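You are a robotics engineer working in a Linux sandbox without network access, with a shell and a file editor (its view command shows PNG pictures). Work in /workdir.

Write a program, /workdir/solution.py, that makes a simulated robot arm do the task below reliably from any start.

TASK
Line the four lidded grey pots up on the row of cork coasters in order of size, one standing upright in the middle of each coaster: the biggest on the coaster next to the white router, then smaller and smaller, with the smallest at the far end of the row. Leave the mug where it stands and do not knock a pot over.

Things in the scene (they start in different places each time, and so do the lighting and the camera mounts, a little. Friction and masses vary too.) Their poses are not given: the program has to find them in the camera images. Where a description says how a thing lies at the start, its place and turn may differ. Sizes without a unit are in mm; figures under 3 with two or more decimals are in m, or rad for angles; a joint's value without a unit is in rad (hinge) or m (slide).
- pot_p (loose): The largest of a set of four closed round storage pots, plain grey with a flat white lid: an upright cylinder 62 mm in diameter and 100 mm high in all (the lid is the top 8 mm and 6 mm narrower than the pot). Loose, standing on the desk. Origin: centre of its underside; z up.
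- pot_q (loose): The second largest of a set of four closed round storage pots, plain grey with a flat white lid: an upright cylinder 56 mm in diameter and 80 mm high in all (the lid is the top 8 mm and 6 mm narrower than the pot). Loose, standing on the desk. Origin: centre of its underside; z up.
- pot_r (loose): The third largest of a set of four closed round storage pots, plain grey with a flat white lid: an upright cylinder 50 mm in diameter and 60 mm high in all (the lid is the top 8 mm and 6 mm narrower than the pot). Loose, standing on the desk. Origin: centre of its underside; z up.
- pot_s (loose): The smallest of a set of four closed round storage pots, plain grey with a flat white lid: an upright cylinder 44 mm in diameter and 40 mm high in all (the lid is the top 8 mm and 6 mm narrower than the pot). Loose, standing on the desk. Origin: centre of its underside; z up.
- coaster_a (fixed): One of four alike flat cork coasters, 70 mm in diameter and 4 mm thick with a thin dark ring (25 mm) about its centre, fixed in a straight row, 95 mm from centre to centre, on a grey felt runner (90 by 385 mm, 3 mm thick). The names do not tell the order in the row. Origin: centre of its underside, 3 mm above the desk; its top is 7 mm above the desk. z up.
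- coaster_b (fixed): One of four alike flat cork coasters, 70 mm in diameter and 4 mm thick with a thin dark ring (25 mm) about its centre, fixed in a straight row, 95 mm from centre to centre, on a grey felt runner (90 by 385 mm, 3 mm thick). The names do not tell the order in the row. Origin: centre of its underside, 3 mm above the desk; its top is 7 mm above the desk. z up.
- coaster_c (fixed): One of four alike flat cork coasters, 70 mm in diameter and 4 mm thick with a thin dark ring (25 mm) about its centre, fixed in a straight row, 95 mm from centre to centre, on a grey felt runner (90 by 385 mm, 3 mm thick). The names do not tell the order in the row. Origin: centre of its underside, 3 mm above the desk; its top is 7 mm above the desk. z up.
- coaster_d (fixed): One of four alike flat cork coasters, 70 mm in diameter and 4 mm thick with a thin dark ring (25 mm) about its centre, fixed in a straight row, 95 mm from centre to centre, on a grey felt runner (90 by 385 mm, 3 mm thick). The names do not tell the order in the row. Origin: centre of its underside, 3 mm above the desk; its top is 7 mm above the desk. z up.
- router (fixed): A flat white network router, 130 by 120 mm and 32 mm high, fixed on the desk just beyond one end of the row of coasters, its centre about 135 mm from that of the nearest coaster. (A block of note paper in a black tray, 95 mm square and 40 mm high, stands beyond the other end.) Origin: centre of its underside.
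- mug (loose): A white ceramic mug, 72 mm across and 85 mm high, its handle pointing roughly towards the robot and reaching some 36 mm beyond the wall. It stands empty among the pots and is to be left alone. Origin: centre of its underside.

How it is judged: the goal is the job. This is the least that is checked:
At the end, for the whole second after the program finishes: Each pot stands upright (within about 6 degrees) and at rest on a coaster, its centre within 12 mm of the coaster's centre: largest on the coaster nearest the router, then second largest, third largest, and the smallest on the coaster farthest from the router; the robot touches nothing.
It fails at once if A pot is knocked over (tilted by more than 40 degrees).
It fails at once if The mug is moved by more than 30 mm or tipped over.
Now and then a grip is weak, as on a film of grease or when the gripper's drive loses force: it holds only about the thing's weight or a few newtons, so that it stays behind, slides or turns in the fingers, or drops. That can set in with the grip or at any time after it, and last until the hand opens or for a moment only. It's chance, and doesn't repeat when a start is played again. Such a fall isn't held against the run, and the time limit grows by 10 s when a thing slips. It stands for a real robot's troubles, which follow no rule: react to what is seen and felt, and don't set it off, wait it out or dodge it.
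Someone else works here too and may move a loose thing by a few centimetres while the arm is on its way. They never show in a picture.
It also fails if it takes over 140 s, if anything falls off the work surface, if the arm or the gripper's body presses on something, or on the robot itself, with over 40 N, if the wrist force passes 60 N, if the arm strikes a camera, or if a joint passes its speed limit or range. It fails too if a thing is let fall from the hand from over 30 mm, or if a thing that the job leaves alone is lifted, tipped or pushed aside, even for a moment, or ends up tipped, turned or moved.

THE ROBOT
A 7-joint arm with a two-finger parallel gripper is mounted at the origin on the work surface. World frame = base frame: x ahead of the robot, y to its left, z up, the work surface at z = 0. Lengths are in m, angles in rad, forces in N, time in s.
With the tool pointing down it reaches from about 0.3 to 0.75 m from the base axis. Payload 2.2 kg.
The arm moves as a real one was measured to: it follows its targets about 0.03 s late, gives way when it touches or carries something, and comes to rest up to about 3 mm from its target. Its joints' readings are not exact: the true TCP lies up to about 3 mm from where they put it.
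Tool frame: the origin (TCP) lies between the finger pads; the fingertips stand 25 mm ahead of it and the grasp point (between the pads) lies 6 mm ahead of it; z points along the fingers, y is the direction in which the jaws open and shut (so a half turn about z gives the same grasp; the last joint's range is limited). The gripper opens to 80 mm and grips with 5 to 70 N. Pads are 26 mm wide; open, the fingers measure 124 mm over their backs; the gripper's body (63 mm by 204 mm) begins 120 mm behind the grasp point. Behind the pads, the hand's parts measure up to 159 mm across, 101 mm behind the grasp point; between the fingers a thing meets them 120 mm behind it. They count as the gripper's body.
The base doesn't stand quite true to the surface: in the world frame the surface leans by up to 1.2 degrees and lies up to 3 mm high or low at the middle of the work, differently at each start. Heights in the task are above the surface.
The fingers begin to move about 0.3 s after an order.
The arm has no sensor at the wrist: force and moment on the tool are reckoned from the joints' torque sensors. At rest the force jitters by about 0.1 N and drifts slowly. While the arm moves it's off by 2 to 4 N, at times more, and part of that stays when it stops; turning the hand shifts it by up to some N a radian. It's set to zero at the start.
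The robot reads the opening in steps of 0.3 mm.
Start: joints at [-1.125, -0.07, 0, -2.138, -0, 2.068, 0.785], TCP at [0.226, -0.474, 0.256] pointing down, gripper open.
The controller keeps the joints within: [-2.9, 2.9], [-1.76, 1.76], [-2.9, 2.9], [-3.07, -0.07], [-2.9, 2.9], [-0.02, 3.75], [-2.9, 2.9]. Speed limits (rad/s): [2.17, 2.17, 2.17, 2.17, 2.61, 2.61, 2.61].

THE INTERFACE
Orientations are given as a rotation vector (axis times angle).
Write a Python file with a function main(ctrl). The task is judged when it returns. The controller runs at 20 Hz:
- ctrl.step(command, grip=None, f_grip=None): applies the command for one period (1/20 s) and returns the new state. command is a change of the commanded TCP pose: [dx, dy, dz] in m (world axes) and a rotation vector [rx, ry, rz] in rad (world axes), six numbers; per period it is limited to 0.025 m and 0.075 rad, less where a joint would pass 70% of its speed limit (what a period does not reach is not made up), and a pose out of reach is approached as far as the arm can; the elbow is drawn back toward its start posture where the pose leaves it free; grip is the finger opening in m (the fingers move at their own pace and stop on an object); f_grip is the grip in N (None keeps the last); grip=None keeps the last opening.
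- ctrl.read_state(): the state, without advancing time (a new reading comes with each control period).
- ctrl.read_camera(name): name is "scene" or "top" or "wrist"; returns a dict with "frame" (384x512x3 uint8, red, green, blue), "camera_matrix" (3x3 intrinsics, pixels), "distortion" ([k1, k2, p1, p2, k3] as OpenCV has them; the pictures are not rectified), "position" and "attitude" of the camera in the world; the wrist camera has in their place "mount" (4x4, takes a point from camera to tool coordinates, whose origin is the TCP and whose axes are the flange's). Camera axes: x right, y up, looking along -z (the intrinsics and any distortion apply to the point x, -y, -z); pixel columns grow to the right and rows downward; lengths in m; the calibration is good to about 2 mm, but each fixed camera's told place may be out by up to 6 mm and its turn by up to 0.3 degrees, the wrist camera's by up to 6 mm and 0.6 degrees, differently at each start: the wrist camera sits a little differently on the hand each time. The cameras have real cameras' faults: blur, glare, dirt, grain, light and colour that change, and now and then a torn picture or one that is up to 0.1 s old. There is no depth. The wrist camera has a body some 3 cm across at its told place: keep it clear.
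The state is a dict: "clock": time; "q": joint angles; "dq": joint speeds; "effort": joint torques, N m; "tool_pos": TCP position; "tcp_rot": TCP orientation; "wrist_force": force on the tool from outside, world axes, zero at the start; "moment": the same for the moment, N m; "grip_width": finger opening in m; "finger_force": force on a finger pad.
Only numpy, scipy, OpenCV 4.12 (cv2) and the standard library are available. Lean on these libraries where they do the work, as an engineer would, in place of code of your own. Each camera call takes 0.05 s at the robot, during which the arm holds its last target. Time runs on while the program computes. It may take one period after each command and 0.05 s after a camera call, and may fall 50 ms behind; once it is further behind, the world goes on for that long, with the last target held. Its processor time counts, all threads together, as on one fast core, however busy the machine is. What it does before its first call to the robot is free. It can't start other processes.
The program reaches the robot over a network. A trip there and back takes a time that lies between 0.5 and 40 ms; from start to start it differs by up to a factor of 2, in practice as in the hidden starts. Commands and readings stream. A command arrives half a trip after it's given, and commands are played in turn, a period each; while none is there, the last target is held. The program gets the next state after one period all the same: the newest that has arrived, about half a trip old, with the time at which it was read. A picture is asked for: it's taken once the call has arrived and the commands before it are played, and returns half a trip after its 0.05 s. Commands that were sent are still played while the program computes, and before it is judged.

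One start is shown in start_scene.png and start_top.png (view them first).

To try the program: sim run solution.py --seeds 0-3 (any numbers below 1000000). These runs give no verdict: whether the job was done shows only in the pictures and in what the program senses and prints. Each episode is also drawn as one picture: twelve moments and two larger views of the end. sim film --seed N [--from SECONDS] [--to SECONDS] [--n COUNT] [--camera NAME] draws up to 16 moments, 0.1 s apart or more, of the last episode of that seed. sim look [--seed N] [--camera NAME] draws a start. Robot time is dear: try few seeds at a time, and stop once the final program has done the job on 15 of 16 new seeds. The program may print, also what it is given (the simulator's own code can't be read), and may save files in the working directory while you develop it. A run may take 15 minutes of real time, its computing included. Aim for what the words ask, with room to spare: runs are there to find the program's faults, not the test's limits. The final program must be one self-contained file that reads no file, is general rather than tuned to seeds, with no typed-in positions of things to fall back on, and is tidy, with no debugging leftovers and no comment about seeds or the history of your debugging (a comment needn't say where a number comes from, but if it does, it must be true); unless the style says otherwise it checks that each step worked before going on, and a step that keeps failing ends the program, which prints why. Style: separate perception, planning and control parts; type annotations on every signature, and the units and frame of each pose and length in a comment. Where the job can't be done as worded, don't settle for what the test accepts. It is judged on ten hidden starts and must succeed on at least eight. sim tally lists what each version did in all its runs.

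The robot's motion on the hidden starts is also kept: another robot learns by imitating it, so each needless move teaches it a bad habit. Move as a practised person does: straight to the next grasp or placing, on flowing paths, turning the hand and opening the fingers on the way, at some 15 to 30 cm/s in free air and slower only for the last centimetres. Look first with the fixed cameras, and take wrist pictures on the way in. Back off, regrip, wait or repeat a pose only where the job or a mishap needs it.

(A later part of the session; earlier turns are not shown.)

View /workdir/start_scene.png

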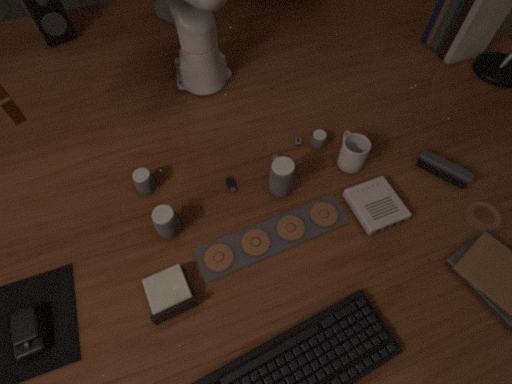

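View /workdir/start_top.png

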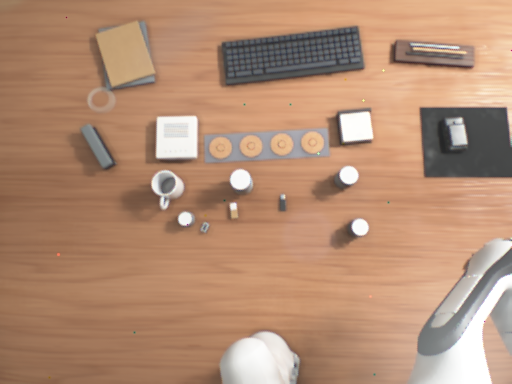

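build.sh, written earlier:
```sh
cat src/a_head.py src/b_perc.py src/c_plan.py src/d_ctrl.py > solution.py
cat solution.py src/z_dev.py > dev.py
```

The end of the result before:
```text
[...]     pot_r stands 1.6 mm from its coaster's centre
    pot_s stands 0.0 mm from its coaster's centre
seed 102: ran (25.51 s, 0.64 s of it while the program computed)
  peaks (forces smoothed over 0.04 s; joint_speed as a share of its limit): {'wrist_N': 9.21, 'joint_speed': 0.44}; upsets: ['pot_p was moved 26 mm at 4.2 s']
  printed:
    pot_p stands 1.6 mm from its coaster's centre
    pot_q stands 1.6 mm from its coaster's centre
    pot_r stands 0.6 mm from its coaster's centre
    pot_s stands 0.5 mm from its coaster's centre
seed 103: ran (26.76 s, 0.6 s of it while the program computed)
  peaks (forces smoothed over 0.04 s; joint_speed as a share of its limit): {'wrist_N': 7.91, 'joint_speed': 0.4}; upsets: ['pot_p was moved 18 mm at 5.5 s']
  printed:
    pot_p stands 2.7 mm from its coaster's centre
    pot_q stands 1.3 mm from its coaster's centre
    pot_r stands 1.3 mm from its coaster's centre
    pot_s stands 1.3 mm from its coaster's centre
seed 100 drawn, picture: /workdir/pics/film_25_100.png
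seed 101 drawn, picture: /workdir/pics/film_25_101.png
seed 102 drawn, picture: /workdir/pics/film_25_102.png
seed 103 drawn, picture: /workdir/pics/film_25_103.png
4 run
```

```bash
cd /workdir; cat > ends.py <<'E'
import sys,cv2,numpy as np
ims=[]
for f in sys.argv[1:]:
    im=cv2.imread(f); o=np.hstack([cv2.resize(im[450:675,900:1200],(600,450),interpolation=cv2.INTER_CUBIC)[:450,:],im[675:1125,:600]])
    cv2.putText(o,f.split('_')[-1],(5,440),0,.8,(0,255,0),2); ims.append(o)
while len(ims)%2: ims.append(ims[0]*0)
cv2.imwrite('data/ends.png',np.vstack([np.hstack(ims[i:i+2]) for i in range(0,len(ims),2)]))
E
python3 ends.py pics/film_25_10[0-3].png; sim run solution.py --seeds 104-109
```

View /workdir/data/ends.png

```text
seed 104: ran (24.48 s, 0.61 s of it while the program computed)
  peaks (forces smoothed over 0.04 s; joint_speed as a share of its limit): {'wrist_N': 9.13, 'joint_speed': 0.44}
  printed:
    pot_p stands 2.1 mm from its coaster's centre
    pot_q stands 2.0 mm from its coaster's centre
    pot_r stands 1.5 mm from its coaster's centre
    pot_s stands 2.1 mm from its coaster's centre
seed 105: ran (27.77 s, 0.62 s of it while the program computed)
  peaks (forces smoothed over 0.04 s; joint_speed as a share of its limit): {'wrist_N': 6.77, 'joint_speed': 0.46}; upsets: ['pot_p was moved 29 mm at 4.3 s']
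  printed:
    pot_p stands 1.8 mm from its coaster's centre
    pot_q stands 0.4 mm from its coaster's centre
    pot_r stands 1.3 mm from its coaster's centre
    pot_s stands 1.2 mm from its coaster's centre
seed 106: ran (28.17 s, 0.68 s of it while the program computed)
  peaks (forces smoothed over 0.04 s; joint_speed as a share of its limit): {'wrist_N': 6.39, 'joint_speed': 0.39}
  printed:
    pot_p stands 0.8 mm from its coaster's centre
    pot_q stands 0.8 mm from its coaster's centre
    pot_r stands 1.9 mm from its coaster's centre
    pot_s stands 0.4 mm from its coaster's centre
seed 107: ran (29.23 s, 0.72 s of it while the program computed)
  peaks (forces smoothed over 0.04 s; joint_speed as a share of its limit): {'wrist_N': 10.51, 'joint_speed': 0.4}
  printed:
    pot_p stands 3.0 mm from its coaster's centre
    pot_q stands 1.2 mm from its coaster's centre
    pot_r stands 2.8 mm from its coaster's centre
    pot_s stands 2.0 mm from its coaster's centre
seed 108: ran (28.88 s, 0.66 s of it while the program computed)
  peaks (forces smoothed over 0.04 s; joint_speed as a share of its limit): {'wrist_N': 8.23, 'joint_speed': 0.51}; upsets: ['pot_p was moved 27 mm at 2.5 s']
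  printed:
    pot_p stands 1.9 mm from its coaster's centre
    pot_q stands 0.7 mm from its coaster's centre
    pot_r stands 1.5 mm from its coaster's centre
    pot_s stands 2.1 mm from its coaster's centre
seed 109: ran (26.96 s, 0.73 s of it while the program computed)
  peaks (forces smoothed over 0.04 s; joint_speed as a share of its limit): {'wrist_N': 9.04, 'joint_speed': 0.47}
  printed:
    pot_p stands 3.4 mm from its coaster's centre
    pot_q stands 3.6 mm from its coaster's centre
    pot_r stands 1.4 mm from its coaster's centre
    pot_s stands 2.3 mm from its coaster's centre
seed 104 drawn, picture: /workdir/pics/film_31_104.png
seed 105 drawn, picture: /workdir/pics/film_31_105.png
seed 106 drawn, picture: /workdir/pics/film_31_106.png
seed 107 drawn, picture: /workdir/pics/film_31_107.png
seed 108 drawn, picture: /workdir/pics/film_31_108.png
seed 109 drawn, picture: /workdir/pics/film_31_109.png
6 run
```

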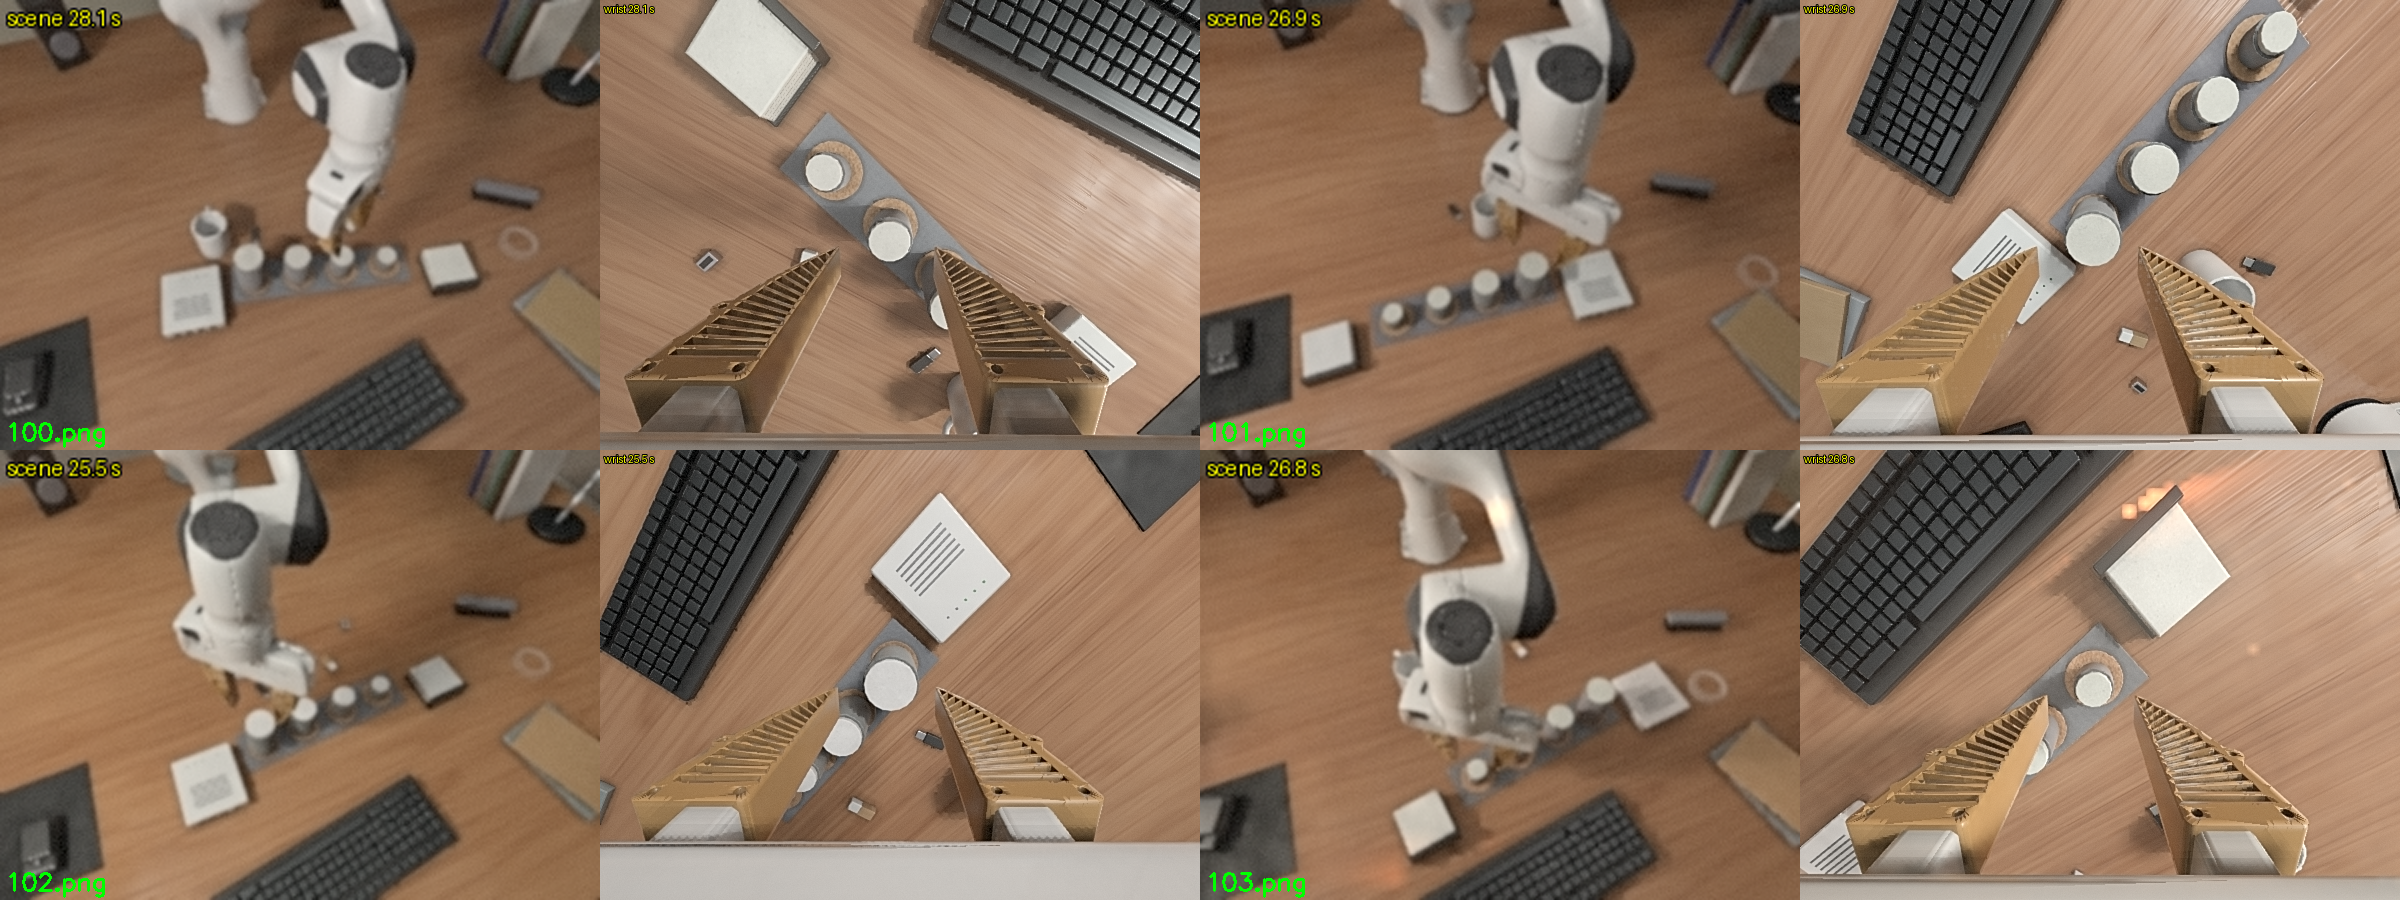

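```bash
cd /workdir; python3 ends.py pics/film_31_10[4-9].png; cp data/ends.png data/ends1.png; sim run solution.py --seeds 110-115; python3 ends.py pics/film_*_11[0-5].png; sim tally
```

View /workdir/data/ends1.png

View /workdir/data/ends.png

```text
seed 110: ran (26.06 s, 0.65 s of it while the program computed)
  peaks (forces smoothed over 0.04 s; joint_speed as a share of its limit): {'wrist_N': 8.22, 'joint_speed': 0.51}
  printed:
    pot_p stands 1.2 mm from its coaster's centre
    pot_q stands 1.3 mm from its coaster's centre
    pot_r stands 1.2 mm from its coaster's centre
    pot_s stands 1.9 mm from its coaster's centre
seed 111: ran (31.45 s, 0.93 s of it while the program computed)
  peaks (forces smoothed over 0.04 s; joint_speed as a share of its limit): {'wrist_N': 9.08, 'joint_speed': 0.31}
  printed:
    pot_s: the grip gave way at the lift
    pot_p stands 3.2 mm from its coaster's centre
    pot_q stands 1.9 mm from its coaster's centre
    pot_r stands 1.3 mm from its coaster's centre
    pot_s stands 0.8 mm from its coaster's centre
seed 112: ran (26.52 s, 0.84 s of it while the program computed)
  peaks (forces smoothed over 0.04 s; joint_speed as a share of its limit): {'wrist_N': 8.4, 'joint_speed': 0.37}
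  printed:
    pot_p stands 1.3 mm from its coaster's centre
    pot_q stands 1.3 mm from its coaster's centre
    pot_r stands 1.8 mm from its coaster's centre
    pot_s stands 0.9 mm from its coaster's centre
seed 113: ran (28.49 s, 0.9 s of it while the program computed)
  peaks (forces smoothed over 0.04 s; joint_speed as a share of its limit): {'wrist_N': 7.66, 'joint_speed': 0.44}
  printed:
    pot_s: the grip gave way at the lift
    pot_p stands 2.8 mm from its coaster's centre
    pot_q stands 0.6 mm from its coaster's centre
    pot_r stands 0.9 mm from its coaster's centre
    pot_s stands 1.0 mm from its coaster's centre
seed 114: ran (28.33 s, 0.63 s of it while the program computed)
  peaks (forces smoothed over 0.04 s; joint_speed as a share of its limit): {'wrist_N': 7.1, 'joint_speed': 0.42}
  printed:
    pot_p stands 2.0 mm from its coaster's centre
    pot_q stands 2.2 mm from its coaster's centre
    pot_r stands 2.2 mm from its coaster's centre
    pot_s stands 1.7 mm from its coaster's centre
seed 115: ran (28.01 s, 0.74 s of it while the program computed)
  peaks (forces smoothed over 0.04 s; joint_speed as a share of its limit): {'wrist_N': 7.47, 'joint_speed': 0.53}
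  printed:
    pot_p stands 3.3 mm from its coaster's centre
    pot_q stands 1.0 mm from its coaster's centre
    pot_r stands 1.2 mm from its coaster's centre
    pot_s stands 2.3 mm from its coaster's centre
seed 110 drawn, picture: /workdir/pics/film_37_110.png
seed 111 drawn, picture: /workdir/pics/film_37_111.png
seed 112 drawn, picture: /workdir/pics/film_37_112.png
seed 113 drawn, picture: /workdir/pics/film_37_113.png
seed 114 drawn, picture: /workdir/pics/film_37_114.png
seed 115 drawn, picture: /workdir/pics/film_37_115.png
6 run
version 1, probe.py: 1 runs, on seeds 0; peak wrist force 0 N, highest fall 0 mm, largest shift of a thing to be left alone 0 mm
version 2, probe.py: 8 runs, on seeds 1-8; peak wrist force 0 N, highest fall 0 mm, largest shift of a thing to be left alone 0 mm
version 3, dev.py: 1 runs, on seeds 0; peak wrist force 9 N, highest fall 0 mm, largest shift of a thing to be left alone 0 mm
version 4, dev.py: 4 runs, on seeds 1-4; peak wrist force 10 N, highest fall 0 mm, largest shift of a thing to be left alone 0 mm
version 5, dev.py: 6 runs, on seeds 5-10; peak wrist force 14 N, highest fall 0 mm, largest shift of a thing to be left alone 0 mm
version 6, inj.py: 1 runs, on seeds 10; peak wrist force 12 N, highest fall 12 mm, largest shift of a thing to be left alone 0 mm
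version 7, solution.py as it stands: 16 runs, on seeds 100-115; peak wrist force 10 N, highest fall 0 mm, largest shift of a thing to be left alone 0 mm
```

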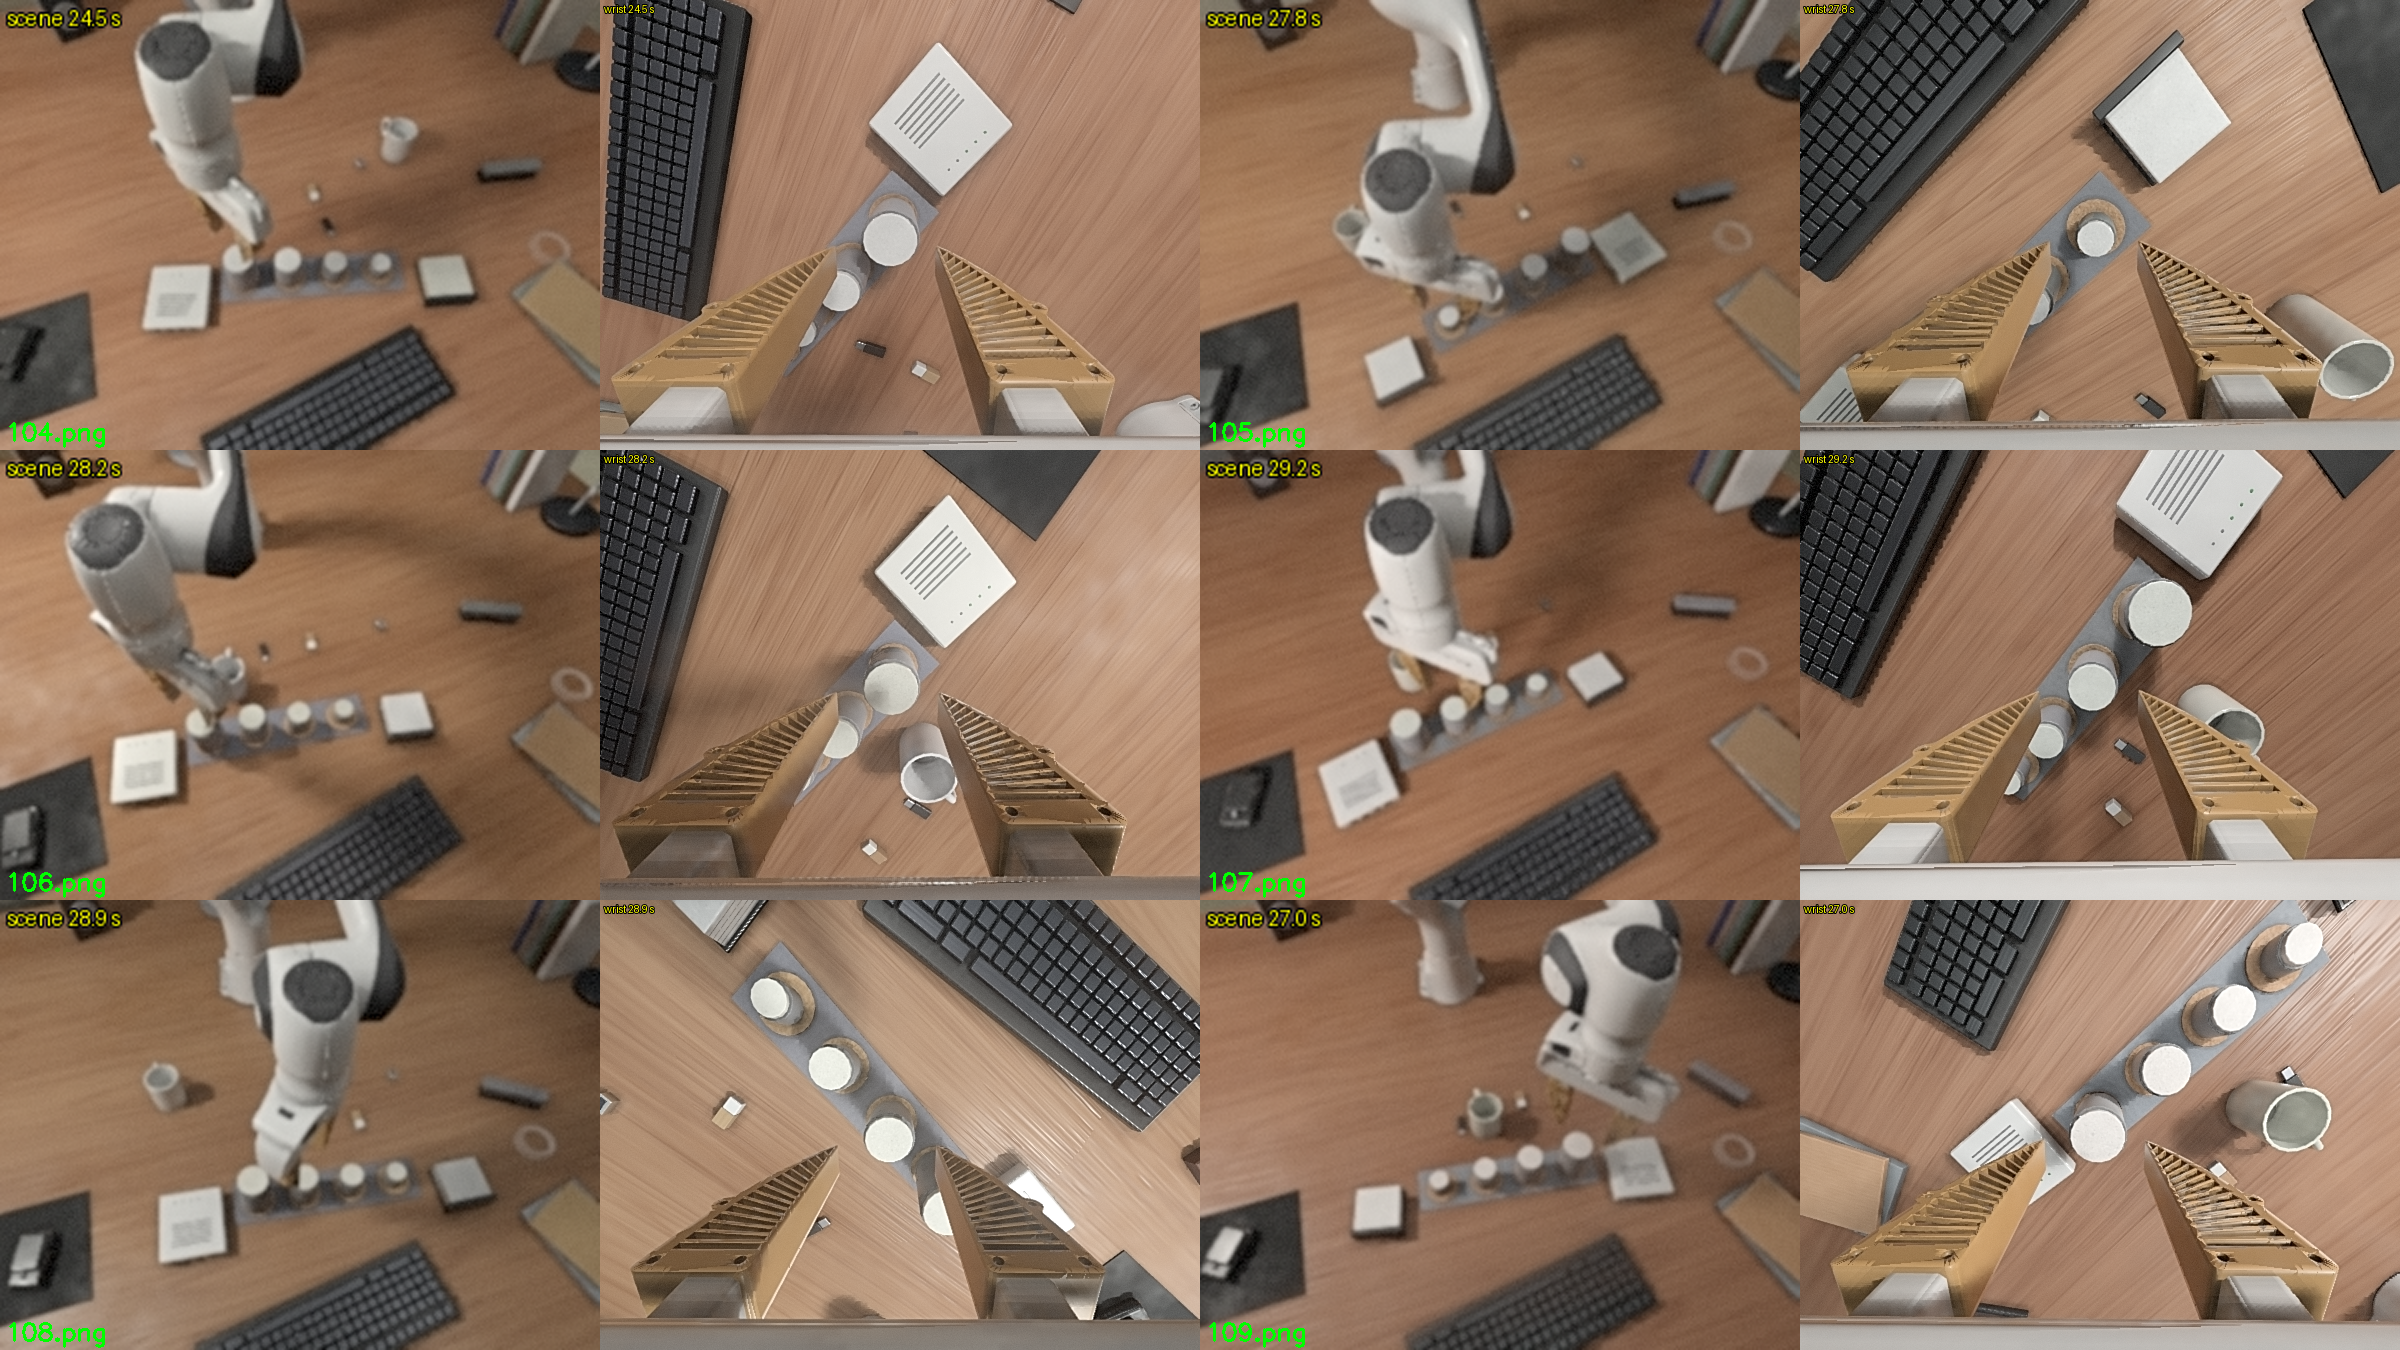

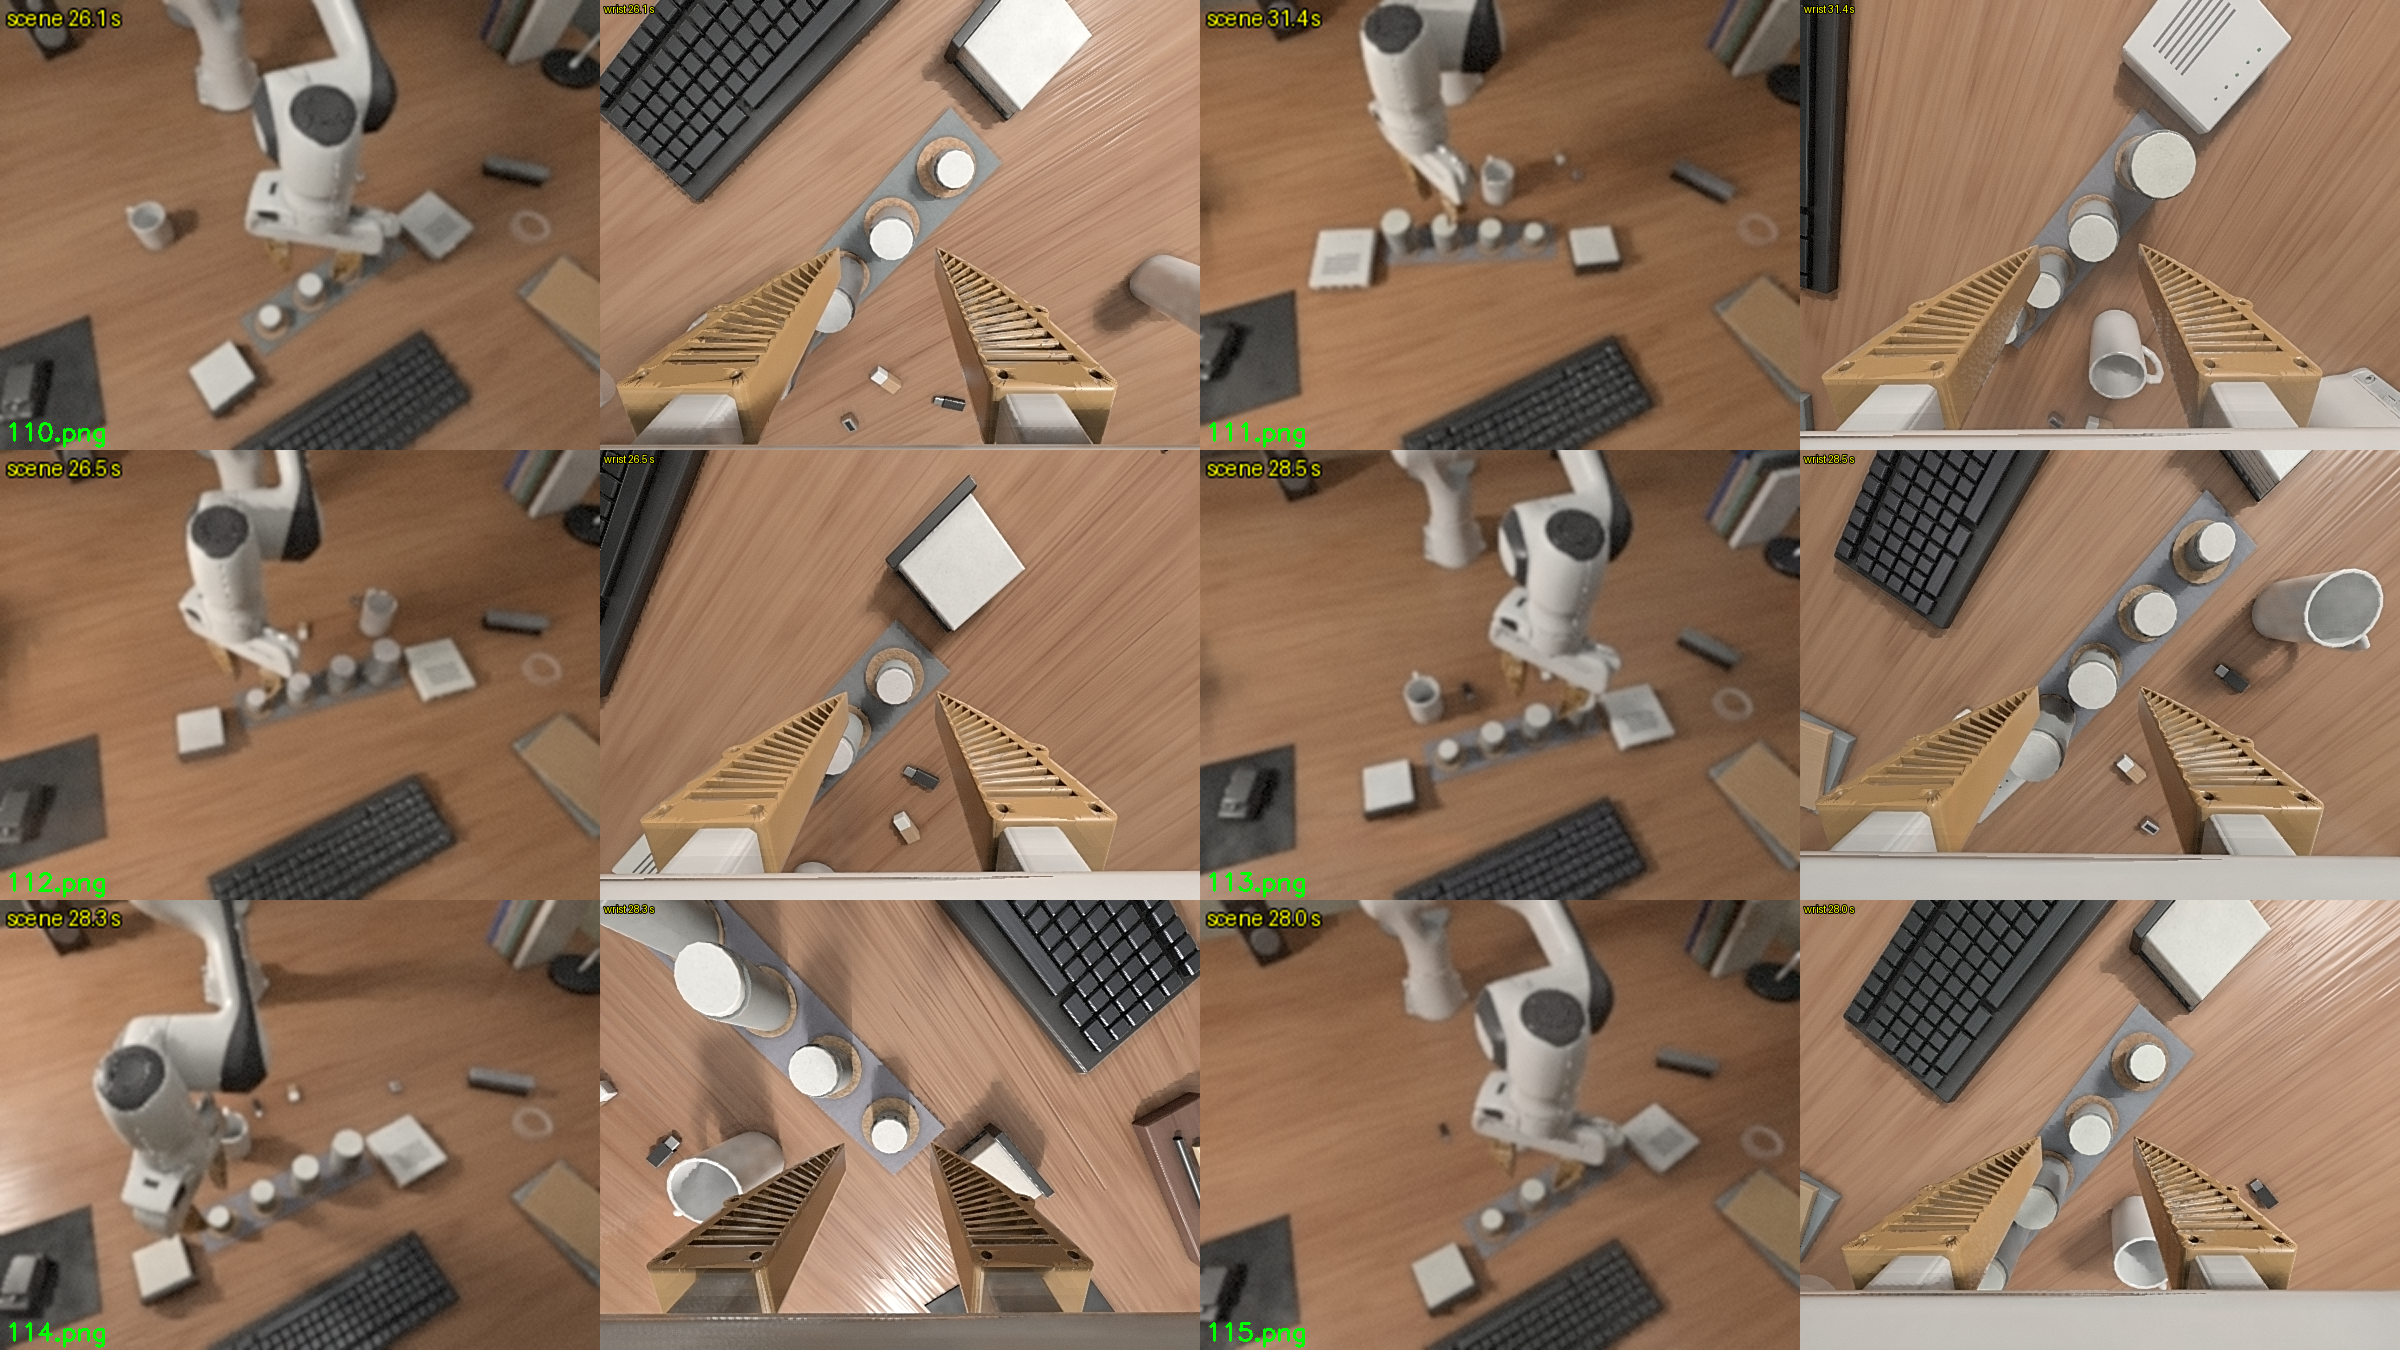

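```bash
cd /workdir; python3 -c "
import cv2,numpy as np
cv2.imwrite('data/ends.png',np.vstack([cv2.resize(cv2.imread(f'pics/film_37_{s}.png')[450:675],None,fx=1.6,fy=1.6,interpolation=cv2.INTER_CUBIC) for s in (110,115)]))"
grep -nE "print|open\(|seed|pickle" solution.py; python3 - <<'E'
import ast
t=ast.parse(open('/workdir/solution.py').read())
print('unannotated:',[n.name for n in ast.walk(t) if isinstance(n,ast.FunctionDef) and (n.returns is None or any(a.annotation is None and a.arg!='self' for a in n.args.args))])
E
mkdir -p dev_tools; mv an.py ed.py ends.py ev.py inj.py dev.py perc.py probe.py rp.py st.py t[1-5].py up.py v1.py wv.py zv.py build.sh src dev_tools/; ls; sim tally | tail -1
```

View /workdir/data/ends.png

```text
923:                print(f"{NAMES[pot]}: {mishap}")
928:            print(f"{NAMES[pot]} stands {self.offset(pot) * 1000:.1f} mm from its coaster's centre")
1067:                print(f"{NAMES[pot]}: the grip gave way at the lift")
1138:    """Do the job, or print why it could not be done."""
1142:        print(f"Stopped: {error}.")
unannotated: []
data
dev_tools
pics
solution.py
start_scene.png
start_top.png
version 7, solution.py as it stands: 16 runs, on seeds 100-115; peak wrist force 10 N, highest fall 0 mm, largest shift of a thing to be left alone 0 mm
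```

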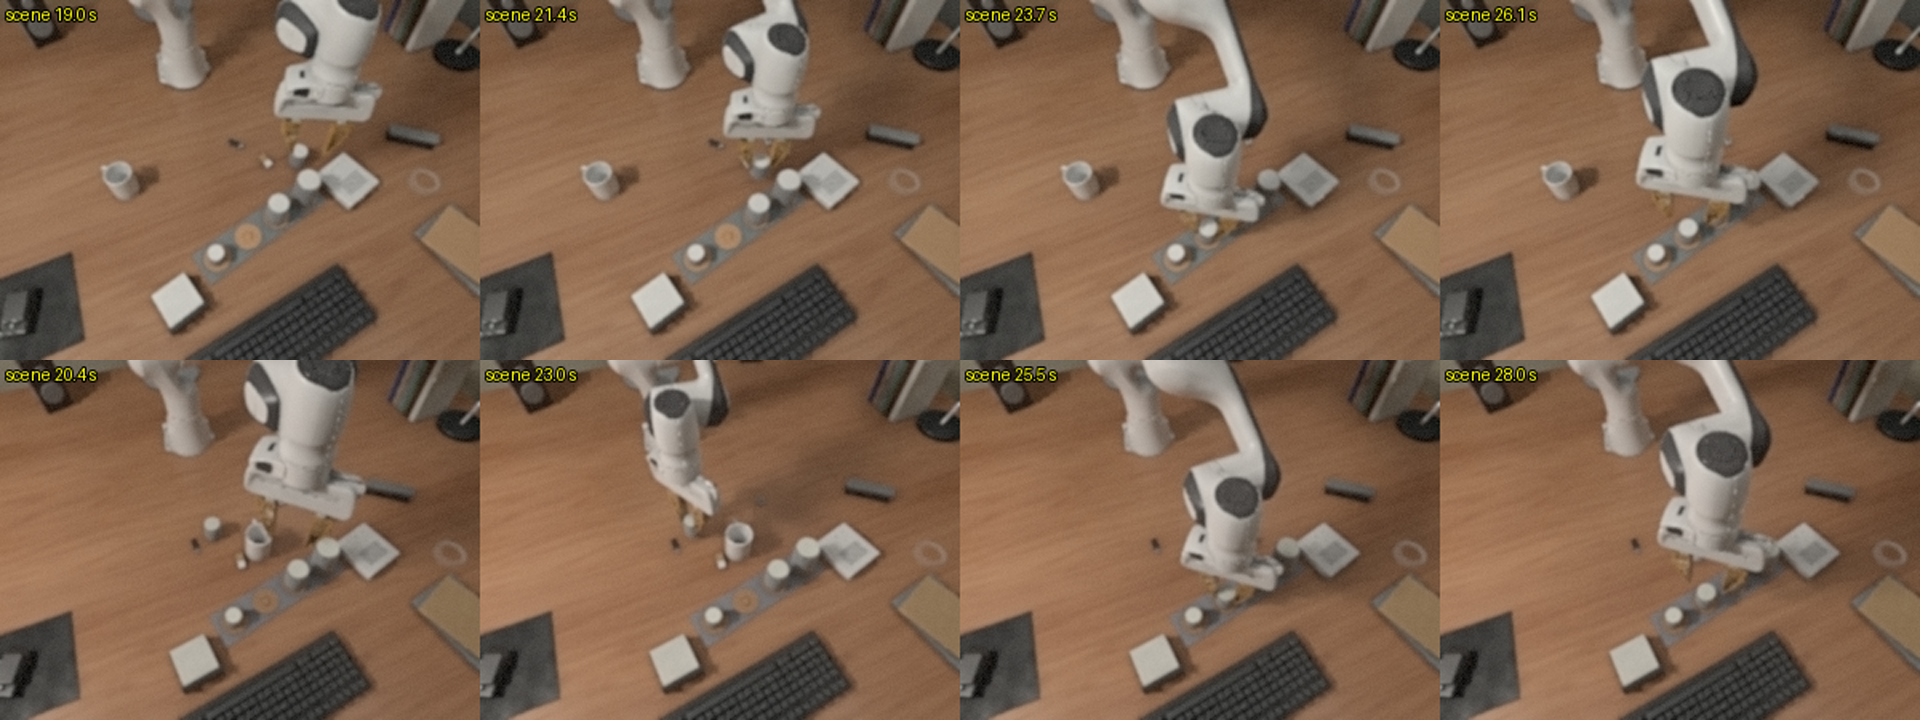

